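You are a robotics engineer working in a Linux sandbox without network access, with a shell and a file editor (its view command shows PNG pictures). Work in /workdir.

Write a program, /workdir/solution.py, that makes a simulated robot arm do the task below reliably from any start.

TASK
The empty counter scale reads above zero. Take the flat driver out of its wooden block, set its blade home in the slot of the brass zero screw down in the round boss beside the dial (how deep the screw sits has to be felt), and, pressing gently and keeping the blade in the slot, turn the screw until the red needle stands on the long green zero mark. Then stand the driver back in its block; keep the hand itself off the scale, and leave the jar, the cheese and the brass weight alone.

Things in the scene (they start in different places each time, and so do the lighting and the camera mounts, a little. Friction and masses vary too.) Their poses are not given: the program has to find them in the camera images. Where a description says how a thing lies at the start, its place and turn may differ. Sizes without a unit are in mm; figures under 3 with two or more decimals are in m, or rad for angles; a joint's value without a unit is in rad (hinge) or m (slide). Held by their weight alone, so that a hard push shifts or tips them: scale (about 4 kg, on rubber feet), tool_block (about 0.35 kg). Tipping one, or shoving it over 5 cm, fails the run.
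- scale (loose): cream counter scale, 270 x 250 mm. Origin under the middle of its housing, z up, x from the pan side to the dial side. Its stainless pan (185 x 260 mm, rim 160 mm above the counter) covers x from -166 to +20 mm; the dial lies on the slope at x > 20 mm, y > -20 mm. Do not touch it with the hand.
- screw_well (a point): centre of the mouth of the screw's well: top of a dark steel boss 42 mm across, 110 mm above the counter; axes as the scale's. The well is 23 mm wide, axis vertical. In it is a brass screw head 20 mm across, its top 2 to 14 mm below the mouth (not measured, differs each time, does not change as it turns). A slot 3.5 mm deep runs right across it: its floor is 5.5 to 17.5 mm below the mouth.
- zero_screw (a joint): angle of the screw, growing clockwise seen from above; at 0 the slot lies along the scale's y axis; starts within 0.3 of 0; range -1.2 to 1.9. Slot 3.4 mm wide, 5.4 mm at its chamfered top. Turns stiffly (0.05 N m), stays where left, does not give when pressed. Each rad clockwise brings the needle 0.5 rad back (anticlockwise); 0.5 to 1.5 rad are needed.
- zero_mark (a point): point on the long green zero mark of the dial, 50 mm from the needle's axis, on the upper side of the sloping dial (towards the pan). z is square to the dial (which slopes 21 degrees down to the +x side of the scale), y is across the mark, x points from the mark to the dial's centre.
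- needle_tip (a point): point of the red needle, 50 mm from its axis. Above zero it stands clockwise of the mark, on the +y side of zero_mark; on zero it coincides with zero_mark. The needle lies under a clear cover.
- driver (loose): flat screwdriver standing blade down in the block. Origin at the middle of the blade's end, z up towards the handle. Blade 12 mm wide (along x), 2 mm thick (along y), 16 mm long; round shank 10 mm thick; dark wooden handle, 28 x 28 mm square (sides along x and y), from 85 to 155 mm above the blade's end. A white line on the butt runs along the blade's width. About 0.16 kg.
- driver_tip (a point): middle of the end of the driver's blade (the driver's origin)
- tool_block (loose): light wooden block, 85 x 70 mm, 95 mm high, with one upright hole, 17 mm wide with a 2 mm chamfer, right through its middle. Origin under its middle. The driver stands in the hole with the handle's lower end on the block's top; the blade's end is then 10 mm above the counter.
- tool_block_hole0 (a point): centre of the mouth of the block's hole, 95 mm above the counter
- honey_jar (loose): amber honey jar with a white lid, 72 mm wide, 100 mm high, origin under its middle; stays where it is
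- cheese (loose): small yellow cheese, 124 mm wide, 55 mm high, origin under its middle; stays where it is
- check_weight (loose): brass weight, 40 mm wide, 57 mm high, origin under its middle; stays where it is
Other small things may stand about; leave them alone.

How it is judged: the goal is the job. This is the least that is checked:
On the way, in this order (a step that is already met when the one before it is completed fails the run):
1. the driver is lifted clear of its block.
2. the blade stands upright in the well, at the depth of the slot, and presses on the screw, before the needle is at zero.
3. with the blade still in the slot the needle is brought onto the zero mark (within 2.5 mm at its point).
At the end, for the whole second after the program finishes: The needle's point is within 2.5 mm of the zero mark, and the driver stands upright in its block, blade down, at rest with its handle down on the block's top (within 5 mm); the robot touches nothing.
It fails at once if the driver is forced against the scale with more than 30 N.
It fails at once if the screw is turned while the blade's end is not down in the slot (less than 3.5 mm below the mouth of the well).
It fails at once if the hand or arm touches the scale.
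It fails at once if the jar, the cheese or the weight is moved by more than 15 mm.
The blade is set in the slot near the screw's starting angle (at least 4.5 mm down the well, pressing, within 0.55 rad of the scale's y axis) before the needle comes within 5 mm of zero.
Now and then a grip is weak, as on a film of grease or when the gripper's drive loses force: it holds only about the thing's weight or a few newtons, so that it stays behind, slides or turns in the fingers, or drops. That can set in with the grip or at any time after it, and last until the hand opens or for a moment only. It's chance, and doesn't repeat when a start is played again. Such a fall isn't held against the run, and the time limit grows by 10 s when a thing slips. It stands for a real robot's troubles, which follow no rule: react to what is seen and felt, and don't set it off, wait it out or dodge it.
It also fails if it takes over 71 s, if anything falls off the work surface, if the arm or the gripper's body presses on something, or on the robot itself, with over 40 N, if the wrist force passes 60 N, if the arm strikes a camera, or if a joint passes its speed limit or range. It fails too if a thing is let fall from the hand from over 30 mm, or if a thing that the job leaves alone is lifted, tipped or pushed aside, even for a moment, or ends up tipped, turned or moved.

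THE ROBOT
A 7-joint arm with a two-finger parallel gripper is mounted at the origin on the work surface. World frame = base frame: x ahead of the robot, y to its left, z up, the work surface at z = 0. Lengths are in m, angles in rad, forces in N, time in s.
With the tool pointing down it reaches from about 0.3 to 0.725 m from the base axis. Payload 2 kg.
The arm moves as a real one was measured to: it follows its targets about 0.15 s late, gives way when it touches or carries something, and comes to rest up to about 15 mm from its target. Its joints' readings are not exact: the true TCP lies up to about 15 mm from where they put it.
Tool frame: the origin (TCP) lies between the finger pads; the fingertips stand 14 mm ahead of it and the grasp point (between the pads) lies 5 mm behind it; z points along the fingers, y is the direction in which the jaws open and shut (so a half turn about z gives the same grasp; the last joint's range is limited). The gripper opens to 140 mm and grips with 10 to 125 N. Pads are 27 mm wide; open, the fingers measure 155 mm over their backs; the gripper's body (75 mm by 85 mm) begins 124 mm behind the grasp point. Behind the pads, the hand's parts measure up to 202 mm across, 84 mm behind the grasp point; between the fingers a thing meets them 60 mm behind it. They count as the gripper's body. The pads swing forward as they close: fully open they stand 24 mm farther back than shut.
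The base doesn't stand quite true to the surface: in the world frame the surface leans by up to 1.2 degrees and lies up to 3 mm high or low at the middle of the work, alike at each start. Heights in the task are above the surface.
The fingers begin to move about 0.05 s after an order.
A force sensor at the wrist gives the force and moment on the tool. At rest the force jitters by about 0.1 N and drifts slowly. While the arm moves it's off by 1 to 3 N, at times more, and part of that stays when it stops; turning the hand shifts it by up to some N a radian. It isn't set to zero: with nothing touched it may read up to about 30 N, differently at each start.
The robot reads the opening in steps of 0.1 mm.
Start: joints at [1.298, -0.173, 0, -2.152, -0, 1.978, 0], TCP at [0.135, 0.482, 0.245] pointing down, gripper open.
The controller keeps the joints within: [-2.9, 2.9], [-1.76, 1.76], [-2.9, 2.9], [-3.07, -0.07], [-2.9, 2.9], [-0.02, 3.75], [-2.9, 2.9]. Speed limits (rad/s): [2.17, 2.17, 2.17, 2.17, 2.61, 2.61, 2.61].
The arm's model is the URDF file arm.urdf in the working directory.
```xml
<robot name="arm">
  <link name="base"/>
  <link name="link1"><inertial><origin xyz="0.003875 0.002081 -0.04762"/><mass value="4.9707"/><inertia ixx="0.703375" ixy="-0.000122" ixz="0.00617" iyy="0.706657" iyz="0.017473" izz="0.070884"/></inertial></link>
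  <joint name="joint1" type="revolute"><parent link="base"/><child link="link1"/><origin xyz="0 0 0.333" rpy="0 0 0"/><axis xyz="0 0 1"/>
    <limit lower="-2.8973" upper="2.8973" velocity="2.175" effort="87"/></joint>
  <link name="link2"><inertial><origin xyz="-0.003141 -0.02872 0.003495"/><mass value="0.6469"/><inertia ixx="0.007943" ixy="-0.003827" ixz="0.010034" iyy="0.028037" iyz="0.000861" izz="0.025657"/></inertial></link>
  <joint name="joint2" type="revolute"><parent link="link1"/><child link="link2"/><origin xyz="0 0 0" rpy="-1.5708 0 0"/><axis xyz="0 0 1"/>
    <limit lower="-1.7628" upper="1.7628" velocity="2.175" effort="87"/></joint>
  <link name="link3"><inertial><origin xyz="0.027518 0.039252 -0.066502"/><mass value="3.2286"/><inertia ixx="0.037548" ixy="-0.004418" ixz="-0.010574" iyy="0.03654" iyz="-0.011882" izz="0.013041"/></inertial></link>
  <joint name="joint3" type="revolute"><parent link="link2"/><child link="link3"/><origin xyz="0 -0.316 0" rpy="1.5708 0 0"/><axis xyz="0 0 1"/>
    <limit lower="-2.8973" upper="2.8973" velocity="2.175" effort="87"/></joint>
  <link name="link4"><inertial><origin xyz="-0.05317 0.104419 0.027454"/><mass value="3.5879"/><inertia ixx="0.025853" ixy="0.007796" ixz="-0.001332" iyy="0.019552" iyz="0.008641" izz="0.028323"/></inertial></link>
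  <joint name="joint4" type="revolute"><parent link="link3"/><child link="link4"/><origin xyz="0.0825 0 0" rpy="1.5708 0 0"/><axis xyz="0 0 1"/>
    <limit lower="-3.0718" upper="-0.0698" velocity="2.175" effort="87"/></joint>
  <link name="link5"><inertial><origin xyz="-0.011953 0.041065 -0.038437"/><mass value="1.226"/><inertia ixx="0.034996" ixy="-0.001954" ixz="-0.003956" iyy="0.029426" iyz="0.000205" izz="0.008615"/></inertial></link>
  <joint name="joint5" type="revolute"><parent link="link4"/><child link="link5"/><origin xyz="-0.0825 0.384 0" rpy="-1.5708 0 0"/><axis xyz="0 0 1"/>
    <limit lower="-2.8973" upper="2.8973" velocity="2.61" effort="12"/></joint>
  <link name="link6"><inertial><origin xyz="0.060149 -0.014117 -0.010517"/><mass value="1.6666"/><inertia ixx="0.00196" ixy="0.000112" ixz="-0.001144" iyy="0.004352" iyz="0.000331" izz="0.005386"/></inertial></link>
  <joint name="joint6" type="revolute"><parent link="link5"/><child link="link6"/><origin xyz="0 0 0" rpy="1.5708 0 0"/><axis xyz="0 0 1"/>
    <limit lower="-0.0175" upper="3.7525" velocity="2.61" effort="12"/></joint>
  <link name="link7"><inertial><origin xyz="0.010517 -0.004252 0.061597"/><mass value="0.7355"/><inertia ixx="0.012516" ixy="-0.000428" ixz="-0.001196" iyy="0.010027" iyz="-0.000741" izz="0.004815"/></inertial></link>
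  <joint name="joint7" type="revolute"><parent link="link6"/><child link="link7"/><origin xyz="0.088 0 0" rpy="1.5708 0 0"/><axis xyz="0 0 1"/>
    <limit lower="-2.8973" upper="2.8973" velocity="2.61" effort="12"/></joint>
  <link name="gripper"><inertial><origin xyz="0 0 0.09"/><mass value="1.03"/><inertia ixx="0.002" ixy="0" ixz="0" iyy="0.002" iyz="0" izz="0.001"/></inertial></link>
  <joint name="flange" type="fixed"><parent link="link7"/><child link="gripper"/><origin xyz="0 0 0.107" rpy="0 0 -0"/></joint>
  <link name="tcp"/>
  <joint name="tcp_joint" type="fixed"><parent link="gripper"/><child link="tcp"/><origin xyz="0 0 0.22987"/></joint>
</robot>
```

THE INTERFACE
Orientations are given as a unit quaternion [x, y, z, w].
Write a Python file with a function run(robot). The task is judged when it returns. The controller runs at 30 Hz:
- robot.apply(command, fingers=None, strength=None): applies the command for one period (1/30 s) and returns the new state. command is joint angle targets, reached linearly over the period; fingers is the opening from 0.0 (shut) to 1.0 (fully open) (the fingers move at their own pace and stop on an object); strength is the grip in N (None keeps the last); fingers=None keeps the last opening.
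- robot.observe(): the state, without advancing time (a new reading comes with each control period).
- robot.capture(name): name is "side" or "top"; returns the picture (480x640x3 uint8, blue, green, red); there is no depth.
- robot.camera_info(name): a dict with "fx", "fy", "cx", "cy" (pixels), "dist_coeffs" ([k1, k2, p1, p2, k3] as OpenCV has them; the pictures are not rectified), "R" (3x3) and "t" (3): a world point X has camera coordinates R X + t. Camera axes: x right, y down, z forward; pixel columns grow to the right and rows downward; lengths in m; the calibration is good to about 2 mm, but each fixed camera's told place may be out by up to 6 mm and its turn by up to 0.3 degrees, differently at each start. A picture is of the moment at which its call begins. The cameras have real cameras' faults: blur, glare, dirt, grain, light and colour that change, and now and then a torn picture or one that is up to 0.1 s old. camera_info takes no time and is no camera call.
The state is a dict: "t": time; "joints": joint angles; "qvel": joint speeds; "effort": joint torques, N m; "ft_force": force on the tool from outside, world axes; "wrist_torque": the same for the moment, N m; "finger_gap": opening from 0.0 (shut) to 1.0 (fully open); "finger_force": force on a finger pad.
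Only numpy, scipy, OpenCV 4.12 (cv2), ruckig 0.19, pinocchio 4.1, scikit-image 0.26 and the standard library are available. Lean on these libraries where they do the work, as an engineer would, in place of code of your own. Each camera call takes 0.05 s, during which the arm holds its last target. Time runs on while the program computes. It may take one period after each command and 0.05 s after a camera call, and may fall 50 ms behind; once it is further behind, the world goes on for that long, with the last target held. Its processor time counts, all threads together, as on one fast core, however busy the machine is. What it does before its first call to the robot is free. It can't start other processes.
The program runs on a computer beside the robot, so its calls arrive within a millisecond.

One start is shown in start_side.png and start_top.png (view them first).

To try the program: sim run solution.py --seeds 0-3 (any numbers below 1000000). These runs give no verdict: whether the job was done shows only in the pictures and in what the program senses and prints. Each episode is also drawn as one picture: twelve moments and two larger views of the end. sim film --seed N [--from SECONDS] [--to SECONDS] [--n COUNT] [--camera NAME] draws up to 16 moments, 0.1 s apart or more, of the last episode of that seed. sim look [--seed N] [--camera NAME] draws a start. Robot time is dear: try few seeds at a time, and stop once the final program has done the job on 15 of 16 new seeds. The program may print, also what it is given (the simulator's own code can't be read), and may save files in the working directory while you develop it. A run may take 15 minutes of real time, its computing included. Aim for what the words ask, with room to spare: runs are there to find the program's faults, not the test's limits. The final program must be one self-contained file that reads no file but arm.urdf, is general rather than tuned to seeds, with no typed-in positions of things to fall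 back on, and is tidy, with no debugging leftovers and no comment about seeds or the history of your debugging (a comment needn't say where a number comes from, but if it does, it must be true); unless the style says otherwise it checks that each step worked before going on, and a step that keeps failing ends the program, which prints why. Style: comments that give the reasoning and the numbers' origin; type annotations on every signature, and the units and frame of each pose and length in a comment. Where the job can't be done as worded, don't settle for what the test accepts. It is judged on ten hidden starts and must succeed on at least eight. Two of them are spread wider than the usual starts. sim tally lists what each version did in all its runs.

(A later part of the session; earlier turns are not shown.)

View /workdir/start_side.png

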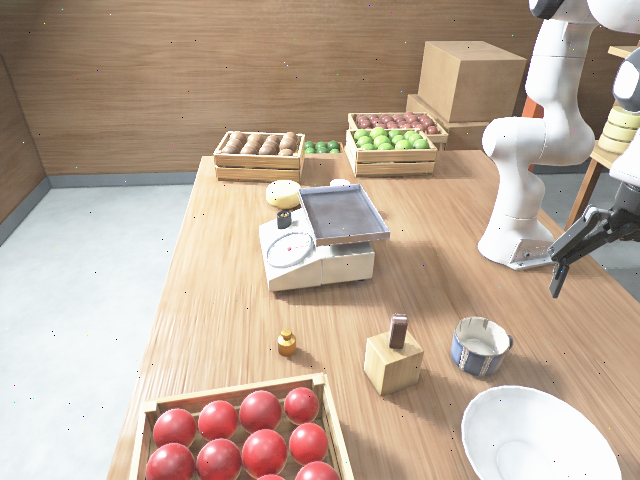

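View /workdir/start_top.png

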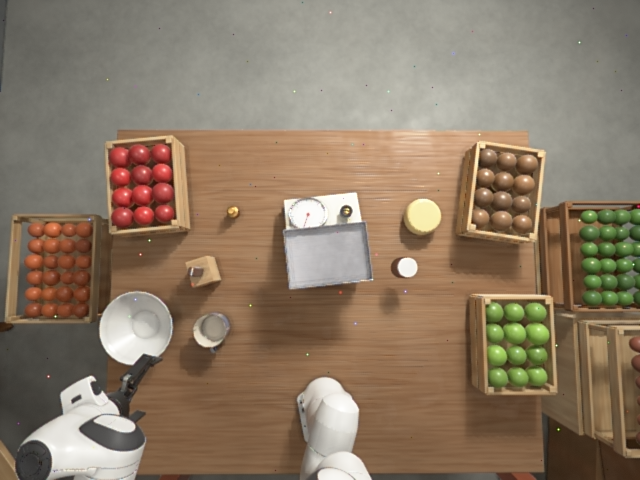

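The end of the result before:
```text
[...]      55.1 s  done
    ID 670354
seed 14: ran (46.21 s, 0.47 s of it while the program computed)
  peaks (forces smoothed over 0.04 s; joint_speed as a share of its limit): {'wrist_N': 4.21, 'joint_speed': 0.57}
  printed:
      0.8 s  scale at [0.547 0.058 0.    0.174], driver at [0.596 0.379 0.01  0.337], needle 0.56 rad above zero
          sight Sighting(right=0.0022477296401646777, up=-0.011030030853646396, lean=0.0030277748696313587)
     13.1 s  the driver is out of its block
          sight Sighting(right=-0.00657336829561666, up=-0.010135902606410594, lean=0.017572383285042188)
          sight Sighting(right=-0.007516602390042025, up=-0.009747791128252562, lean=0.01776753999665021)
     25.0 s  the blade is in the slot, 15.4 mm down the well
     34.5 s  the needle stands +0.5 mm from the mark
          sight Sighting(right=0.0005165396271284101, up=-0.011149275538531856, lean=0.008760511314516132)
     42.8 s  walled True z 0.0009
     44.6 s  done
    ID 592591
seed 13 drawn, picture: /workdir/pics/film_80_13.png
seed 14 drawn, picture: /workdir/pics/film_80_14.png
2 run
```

```bash
cd /workdir && export OMP_NUM_THREADS=1; sim run solution.py --seeds 2012,2015; python - <<'E'
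import pickle,numpy as np,cv2
O=[]
for n in (13,14):
    d=pickle.load(open('data/run%d.pkl'%n,'rb'));a,b=d['sights'][0][1],d['sights'][1][1]
    ys,xs=np.nonzero(abs(a.astype(int)-b).sum(2));y,x=int(ys.mean()),int(xs.mean())
    O+=[cv2.resize(i[max(y-45,0):y+45,x-35:x+35],(350,450),interpolation=0) for i in(a,b)]
cv2.imwrite('pics/a.png',np.hstack(O))
E
```

View /workdir/pics/a.png

```text
seed 2012: ran (42.08 s, 0.31 s of it while the program computed)
  peaks (forces smoothed over 0.04 s; joint_speed as a share of its limit): {'wrist_N': 4.59, 'joint_speed': 0.57}
  printed:
      0.8 s  scale at [ 0.438  0.014  0.    -0.101], driver at [ 0.453 -0.187  0.01   0.027], needle 0.43 rad above zero
     13.0 s  the driver is out of its block
     25.3 s  the blade is in the slot, 8.7 mm down the well
     33.6 s  the needle stands -0.8 mm from the mark
     40.6 s  done
seed 2015: ran (44.28 s, 0.27 s of it while the program computed)
  peaks (forces smoothed over 0.04 s; joint_speed as a share of its limit): {'wrist_N': 3.73, 'joint_speed': 0.57}
  printed:
      0.8 s  scale at [ 0.536 -0.024  0.     0.222], driver at [0.456 0.375 0.01  0.184], needle 0.39 rad above zero
     11.8 s  the driver is out of its block
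     25.0 s  the blade is in the slot, 5.1 mm down the well
     35.8 s  the needle stands +1.0 mm from the mark
     42.8 s  done
seed 2012 drawn, picture: /workdir/pics/film_82_2012.png
seed 2015 drawn, picture: /workdir/pics/film_82_2015.png
2 run
```

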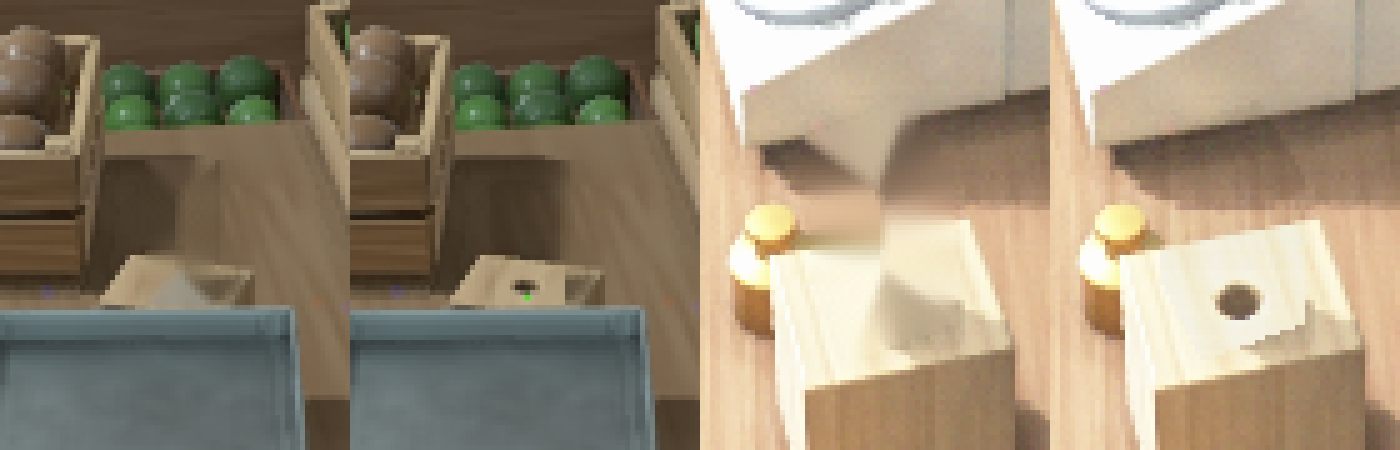

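```bash
cd /workdir && export OMP_NUM_THREADS=1; md5sum solution.py; sim run solution.py --seeds 3000-3007 | tee g1.txt
```

```text
c2d246a88b7d0267b6b07aaea42ed643  solution.py
seed 3000: ran (43.68 s, 0.29 s of it while the program computed)
  peaks (forces smoothed over 0.04 s; joint_speed as a share of its limit): {'wrist_N': 5.2, 'joint_speed': 0.57}
  printed:
      0.8 s  scale at [ 0.552 -0.088  0.    -0.157], driver at [ 0.468  0.367  0.01  -0.152], needle 0.60 rad above zero
     11.9 s  the driver is out of its block
     24.3 s  the blade is in the slot, 6.4 mm down the well
     35.3 s  the needle stands -0.3 mm from the mark
     42.2 s  done
seed 3001: ran (45.38 s, 0.32 s of it while the program computed)
  peaks (forces smoothed over 0.04 s; joint_speed as a share of its limit): {'wrist_N': 6.46, 'joint_speed': 0.57}
  printed:
      0.8 s  scale at [0.541 0.092 0.    0.111], driver at [ 0.396 -0.369  0.01  -0.496], needle 0.32 rad above zero
     13.9 s  the driver is out of its block
     27.9 s  the blade is in the slot, 16.4 mm down the well
     36.9 s  the needle stands -0.0 mm from the mark
     43.9 s  done
seed 3002: ran (44.59 s, 0.54 s of it while the program computed)
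  peaks (forces smoothed over 0.04 s; joint_speed as a share of its limit): {'wrist_N': 4.28, 'joint_speed': 0.58}
  printed:
      1.0 s  scale at [ 0.564  0.082  0.    -0.037], driver at [ 0.401 -0.269  0.01   0.117], needle 0.62 rad above zero
     13.7 s  the driver is out of its block
     25.9 s  the blade is in the slot, 7.7 mm down the well
     36.3 s  the needle stands +0.1 mm from the mark
     43.1 s  done
seed 3003: ran (44.83 s, 0.36 s of it while the program computed)
  peaks (forces smoothed over 0.04 s; joint_speed as a share of its limit): {'wrist_N': 4.64, 'joint_speed': 0.57}
  printed:
      0.9 s  scale at [ 0.58  -0.055  0.     0.1  ], driver at [ 0.369 -0.364  0.01  -0.192], needle 0.46 rad above zero
     13.8 s  the driver is out of its block
     27.3 s  the blade is in the slot, 16.5 mm down the well
     36.5 s  the needle stands -0.1 mm from the mark
     43.4 s  done
seed 3004: ran (43.48 s, 0.33 s of it while the program computed)
  peaks (forces smoothed over 0.04 s; joint_speed as a share of its limit): {'wrist_N': 4.15, 'joint_speed': 0.57}
  printed:
      0.8 s  scale at [0.497 0.019 0.    0.042], driver at [0.562 0.385 0.01  0.238], needle 0.57 rad above zero
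     12.2 s  the driver is out of its block
     24.5 s  the blade is in the slot, 5.4 mm down the well
     35.0 s  the needle stands -0.7 mm from the mark
     42.0 s  done
seed 3005: ran (43.61 s, 0.49 s of it while the program computed)
  peaks (forces smoothed over 0.04 s; joint_speed as a share of its limit): {'wrist_N': 4.16, 'joint_speed': 0.57}
  printed:
      1.0 s  scale at [ 0.603 -0.077  0.     0.098], driver at [0.533 0.344 0.01  0.075], needle 0.68 rad above zero
     12.3 s  the driver is out of its block
     24.4 s  the blade is in the slot, 7.9 mm down the well
     35.3 s  the needle stands -0.2 mm from the mark
     42.2 s  done
seed 3006: ran (43.55 s, 0.38 s of it while the program computed)
  peaks (forces smoothed over 0.04 s; joint_speed as a share of its limit): {'wrist_N': 3.62, 'joint_speed': 0.57}
  printed:
      0.9 s  scale at [ 0.45  -0.06   0.    -0.081], driver at [0.427 0.385 0.01  0.447], needle 0.42 rad above zero
     11.8 s  the driver is out of its block
     25.6 s  the blade is in the slot, 13.0 mm down the well
     35.2 s  the needle stands -0.4 mm from the mark
     42.1 s  done
seed 3007: ran (41.36 s, 0.36 s of it while the program computed)
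  peaks (forces smoothed over 0.04 s; joint_speed as a share of its limit): {'wrist_N': 3.71, 'joint_speed': 0.76}
  printed:
      0.9 s  scale at [0.541 0.035 0.    0.082], driver at [ 0.543  0.272  0.01  -0.755], needle 0.57 rad above zero
     12.5 s  the driver is out of its block
     23.7 s  the blade is in the slot, 8.5 mm down the well
     33.0 s  the needle stands +0.1 mm from the mark
     39.9 s  done
seed 3000 drawn, picture: /workdir/pics/film_90_3000.png
seed 3001 drawn, picture: /workdir/pics/film_90_3001.png
seed 3002 drawn, picture: /workdir/pics/film_90_3002.png
seed 3003 drawn, picture: /workdir/pics/film_90_3003.png
seed 3004 drawn, picture: /workdir/pics/film_90_3004.png
seed 3005 drawn, picture: /workdir/pics/film_90_3005.png
seed 3006 drawn, picture: /workdir/pics/film_90_3006.png
seed 3007 drawn, picture: /workdir/pics/film_90_3007.png
8 run
```

```bash
cd /workdir && export OMP_NUM_THREADS=1; sim run solution.py --seeds 3008-3015 | tee g2.txt; sim tally | tail -30
```

View /workdir/pics/film_90_3007.png

```text
seed 3008: ran (43.43 s, 0.59 s of it while the program computed)
  peaks (forces smoothed over 0.04 s; joint_speed as a share of its limit): {'wrist_N': 4.25, 'joint_speed': 0.57}
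  printed:
      1.1 s  scale at [0.48  0.102 0.    0.131], driver at [ 0.553 -0.219  0.01  -0.398], needle 0.32 rad above zero
     13.8 s  the driver is out of its block
     26.8 s  the blade is in the slot, 13.3 mm down the well
     35.2 s  the needle stands +0.6 mm from the mark
     42.0 s  done
seed 3009: ran (43.58 s, 0.42 s of it while the program computed)
  peaks (forces smoothed over 0.04 s; joint_speed as a share of its limit): {'wrist_N': 4.02, 'joint_speed': 0.57}
  printed:
      0.9 s  scale at [ 0.643 -0.079  0.    -0.218], driver at [0.535 0.3   0.01  0.386], needle 0.51 rad above zero
     11.8 s  the driver is out of its block
     25.4 s  the blade is in the slot, 16.5 mm down the well
     35.0 s  the needle stands -0.1 mm from the mark
     42.1 s  done
seed 3010: ran (41.56 s, 0.33 s of it while the program computed)
  peaks (forces smoothed over 0.04 s; joint_speed as a share of its limit): {'wrist_N': 4.37, 'joint_speed': 0.57}
  printed:
      0.8 s  scale at [ 0.471  0.091  0.    -0.206], driver at [0.489 0.35  0.01  0.194], needle 0.48 rad above zero
     11.7 s  the driver is out of its block
     24.0 s  the blade is in the slot, 12.4 mm down the well
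     33.3 s  the needle stands +0.4 mm from the mark
     40.1 s  done
seed 3011: ran (42.83 s, 0.23 s of it while the program computed)
  peaks (forces smoothed over 0.04 s; joint_speed as a share of its limit): {'wrist_N': 4.14, 'joint_speed': 0.57}
  printed:
      0.7 s  scale at [0.588 0.067 0.    0.029], driver at [ 0.439 -0.282  0.01   0.115], needle 0.50 rad above zero
     13.5 s  the driver is out of its block
     25.5 s  the blade is in the slot, 8.7 mm down the well
     34.6 s  the needle stands +0.6 mm from the mark
     41.4 s  done
seed 3012: ran (43.45 s, 0.42 s of it while the program computed)
  peaks (forces smoothed over 0.04 s; joint_speed as a share of its limit): {'wrist_N': 4.77, 'joint_speed': 0.57}
  printed:
      0.9 s  scale at [ 0.648  0.018  0.    -0.055], driver at [ 0.397 -0.28   0.01  -0.175], needle 0.34 rad above zero
     13.8 s  the driver is out of its block
     26.4 s  the blade is in the slot, 7.7 mm down the well
     35.0 s  the needle stands +0.6 mm from the mark
     42.0 s  done
seed 3013: ran (43.82 s, 0.45 s of it while the program computed)
  peaks (forces smoothed over 0.04 s; joint_speed as a share of its limit): {'wrist_N': 4.77, 'joint_speed': 0.57}
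  printed:
      0.9 s  scale at [ 0.554 -0.11   0.    -0.16 ], driver at [ 0.474 -0.425  0.01   0.125], needle 0.43 rad above zero
     14.7 s  the driver is out of its block
     26.8 s  the blade is in the slot, 11.1 mm down the well
     35.5 s  the needle stands -0.8 mm from the mark
     42.4 s  done
seed 3014: ran (43.8 s, 0.43 s of it while the program computed)
  peaks (forces smoothed over 0.04 s; joint_speed as a share of its limit): {'wrist_N': 3.75, 'joint_speed': 0.58}
  printed:
      0.9 s  scale at [ 0.543 -0.12   0.     0.242], driver at [ 0.458 -0.4    0.01   0.036], needle 0.37 rad above zero
     14.4 s  the driver is out of its block
     26.8 s  the blade is in the slot, 8.8 mm down the well
     35.3 s  the needle stands -0.2 mm from the mark
     42.4 s  done
seed 3015: ran (43.42 s, 0.3 s of it while the program computed)
  peaks (forces smoothed over 0.04 s; joint_speed as a share of its limit): {'wrist_N': 5.24, 'joint_speed': 0.57}
  printed:
      0.8 s  scale at [ 0.572 -0.04   0.    -0.07 ], driver at [ 0.365 -0.249  0.01   0.36 ], needle 0.54 rad above zero
     13.4 s  the driver is out of its block
     25.1 s  the blade is in the slot, 6.6 mm down the well
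     34.9 s  the needle stands -0.3 mm from the mark
     42.0 s  done
seed 3008 drawn, picture: /workdir/pics/film_98_3008.png
seed 3009 drawn, picture: /workdir/pics/film_98_3009.png
seed 3010 drawn, picture: /workdir/pics/film_98_3010.png
seed 3011 drawn, picture: /workdir/pics/film_98_3011.png
seed 3012 drawn, picture: /workdir/pics/film_98_3012.png
seed 3013 drawn, picture: /workdir/pics/film_98_3013.png
seed 3014 drawn, picture: /workdir/pics/film_98_3014.png
seed 3015 drawn, picture: /workdir/pics/film_98_3015.png
8 run
versions 1-3: 25 runs
version 4, dev.py: 2 runs, on seeds 3,19; peak wrist force 6 N, highest fall 0 mm, largest shift of a thing to be left alone 0 mm
version 5, dev.py: 6 runs, on seeds 5,11,13-16; peak wrist force 9 N, highest fall 0 mm, largest shift of a thing to be left alone 0 mm
version 6, dev_cal.py: 6 runs, on seeds 0,7-8,11,15-16; peak wrist force 4 N, highest fall 0 mm, largest shift of a thing to be left alone 0 mm
version 7, dev.py: 8 runs, on seeds 100-107; peak wrist force 5 N, highest fall 0 mm, largest shift of a thing to be left alone 0 mm
version 8, dev_f.py: 7 runs, on seeds 3,5,13-16,19; peak wrist force 20 N, highest fall 0 mm, largest shift of a thing to be left alone 0 mm
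version 9, dev_f.py: 3 runs, on seeds 3,5,14; peak wrist force 9 N, highest fall 0 mm, largest shift of a thing to be left alone 0 mm
version 10, dev_f.py: 2 runs, on seeds 3,107; peak wrist force 5 N, highest fall 0 mm, largest shift of a thing to be left alone 0 mm
version 11, solution.py: 16 runs, on seeds 2000-2015; peak wrist force 7 N, highest fall 16 mm, largest shift of a thing to be left alone 0 mm
version 12, dev.py: 2 runs, on seeds 2012,2015; peak wrist force 7 N, highest fall 0 mm, largest shift of a thing to be left alone 0 mm
version 13, dev.py: 1 runs, on seeds 2012; peak wrist force 4 N, highest fall 0 mm, largest shift of a thing to be left alone 0 mm
version 14, dev_f.py: 2 runs, on seeds 13-14; peak wrist force 4 N, highest fall 0 mm, largest shift of a thing to be left alone 0 mm
version 15, solution.py as it stands: 18 runs, on seeds 2012,2015,3000-3015; peak wrist force 6 N, highest fall 0 mm, largest shift of a thing to be left alone 0 mm
```

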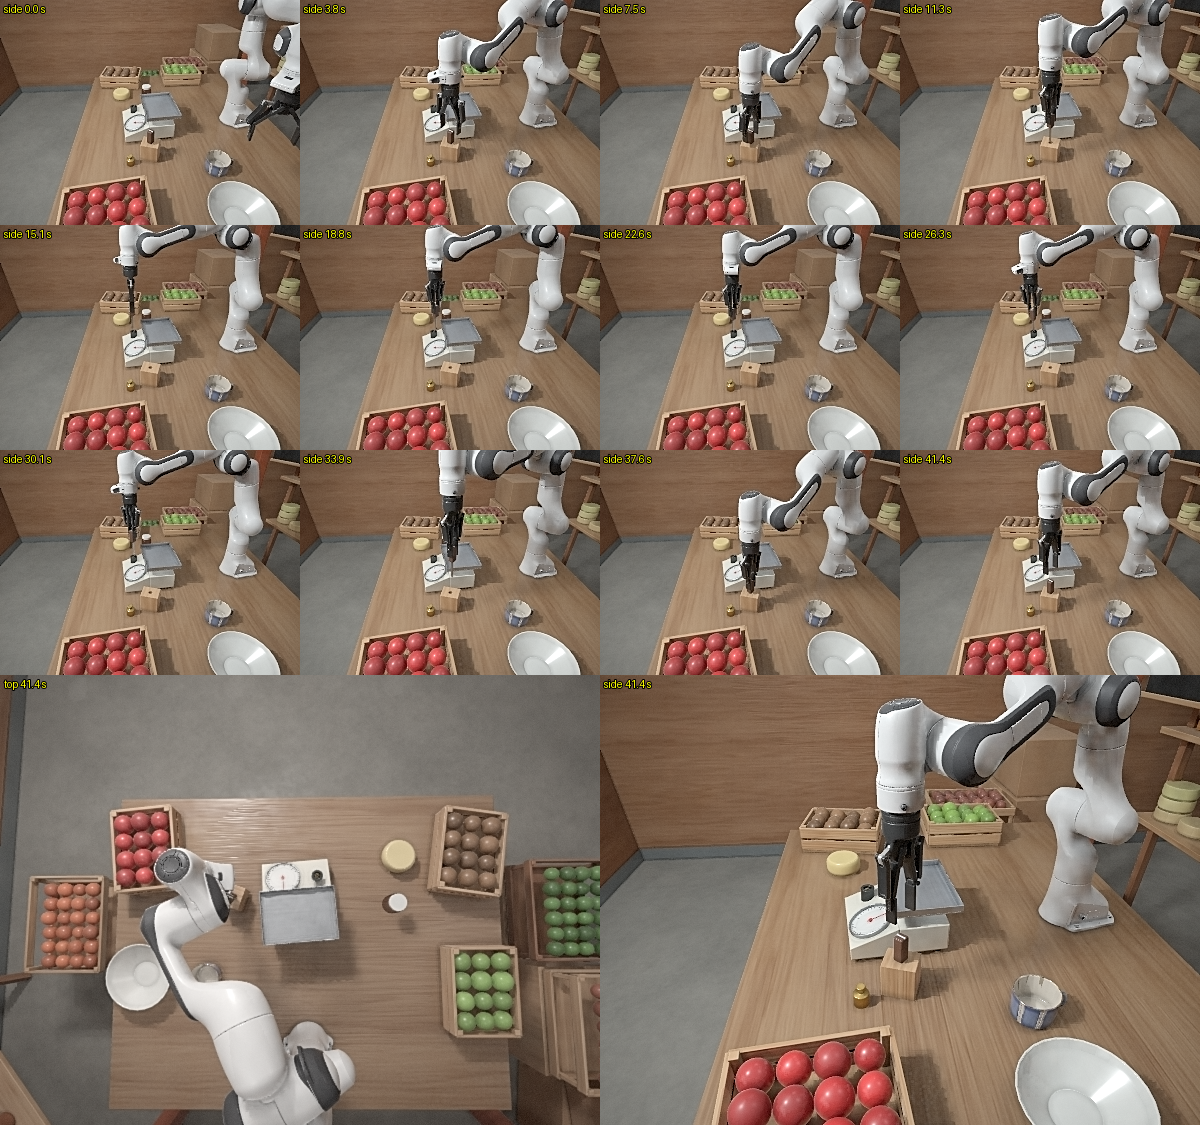

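```bash
cd /workdir && python - <<'E'
import cv2,numpy as np,glob
O=[]
for n in range(3000,3016):
    im=cv2.imread(glob.glob('pics/film_9[08]_%d.png'%n)[0]);c=im[675+130:675+400,600+160:600+460].copy();c=cv2.resize(c,None,fx=1.55,fy=1.55,interpolation=cv2.INTER_CUBIC);cv2.putText(c,str(n),(4,20),0,.7,(0,255,255),2);O.append(c)
cv2.imwrite('pics/a.png',np.vstack([np.hstack(O[i:i+4]) for i in range(0,16,4)]))
E
python -m pyflakes solution.py; md5sum solution.py; grep -n -i -E "seed|debug|TODO|open\(" solution.py; wc -l solution.py
```

View /workdir/pics/a.png

```text
c2d246a88b7d0267b6b07aaea42ed643  solution.py
1313 solution.py
```

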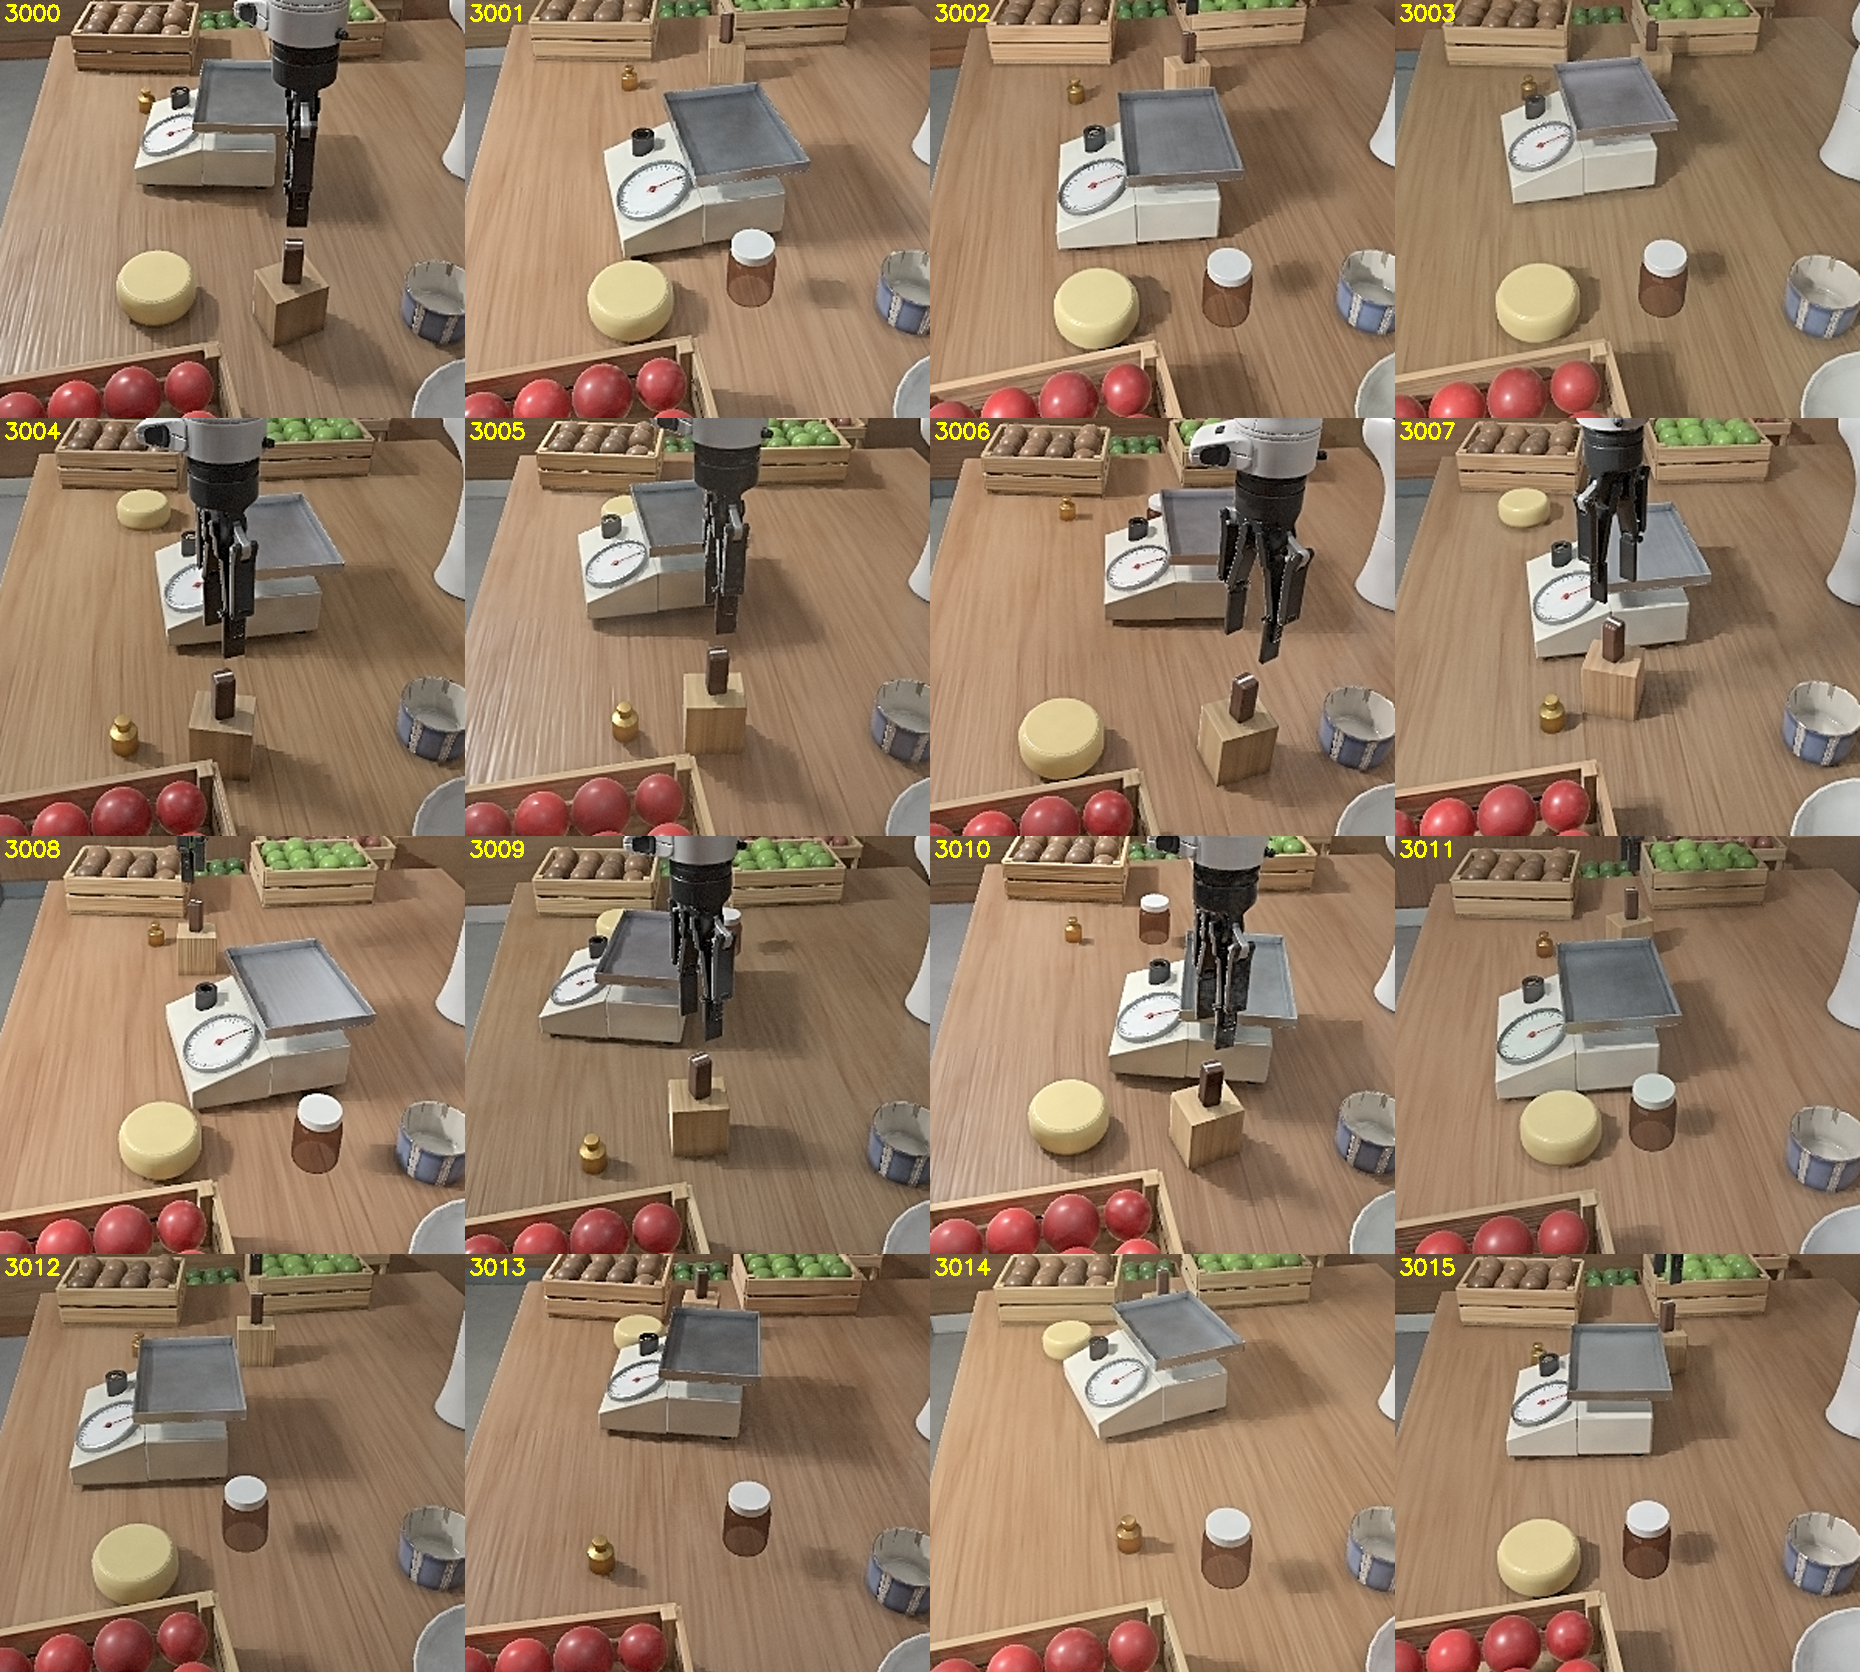

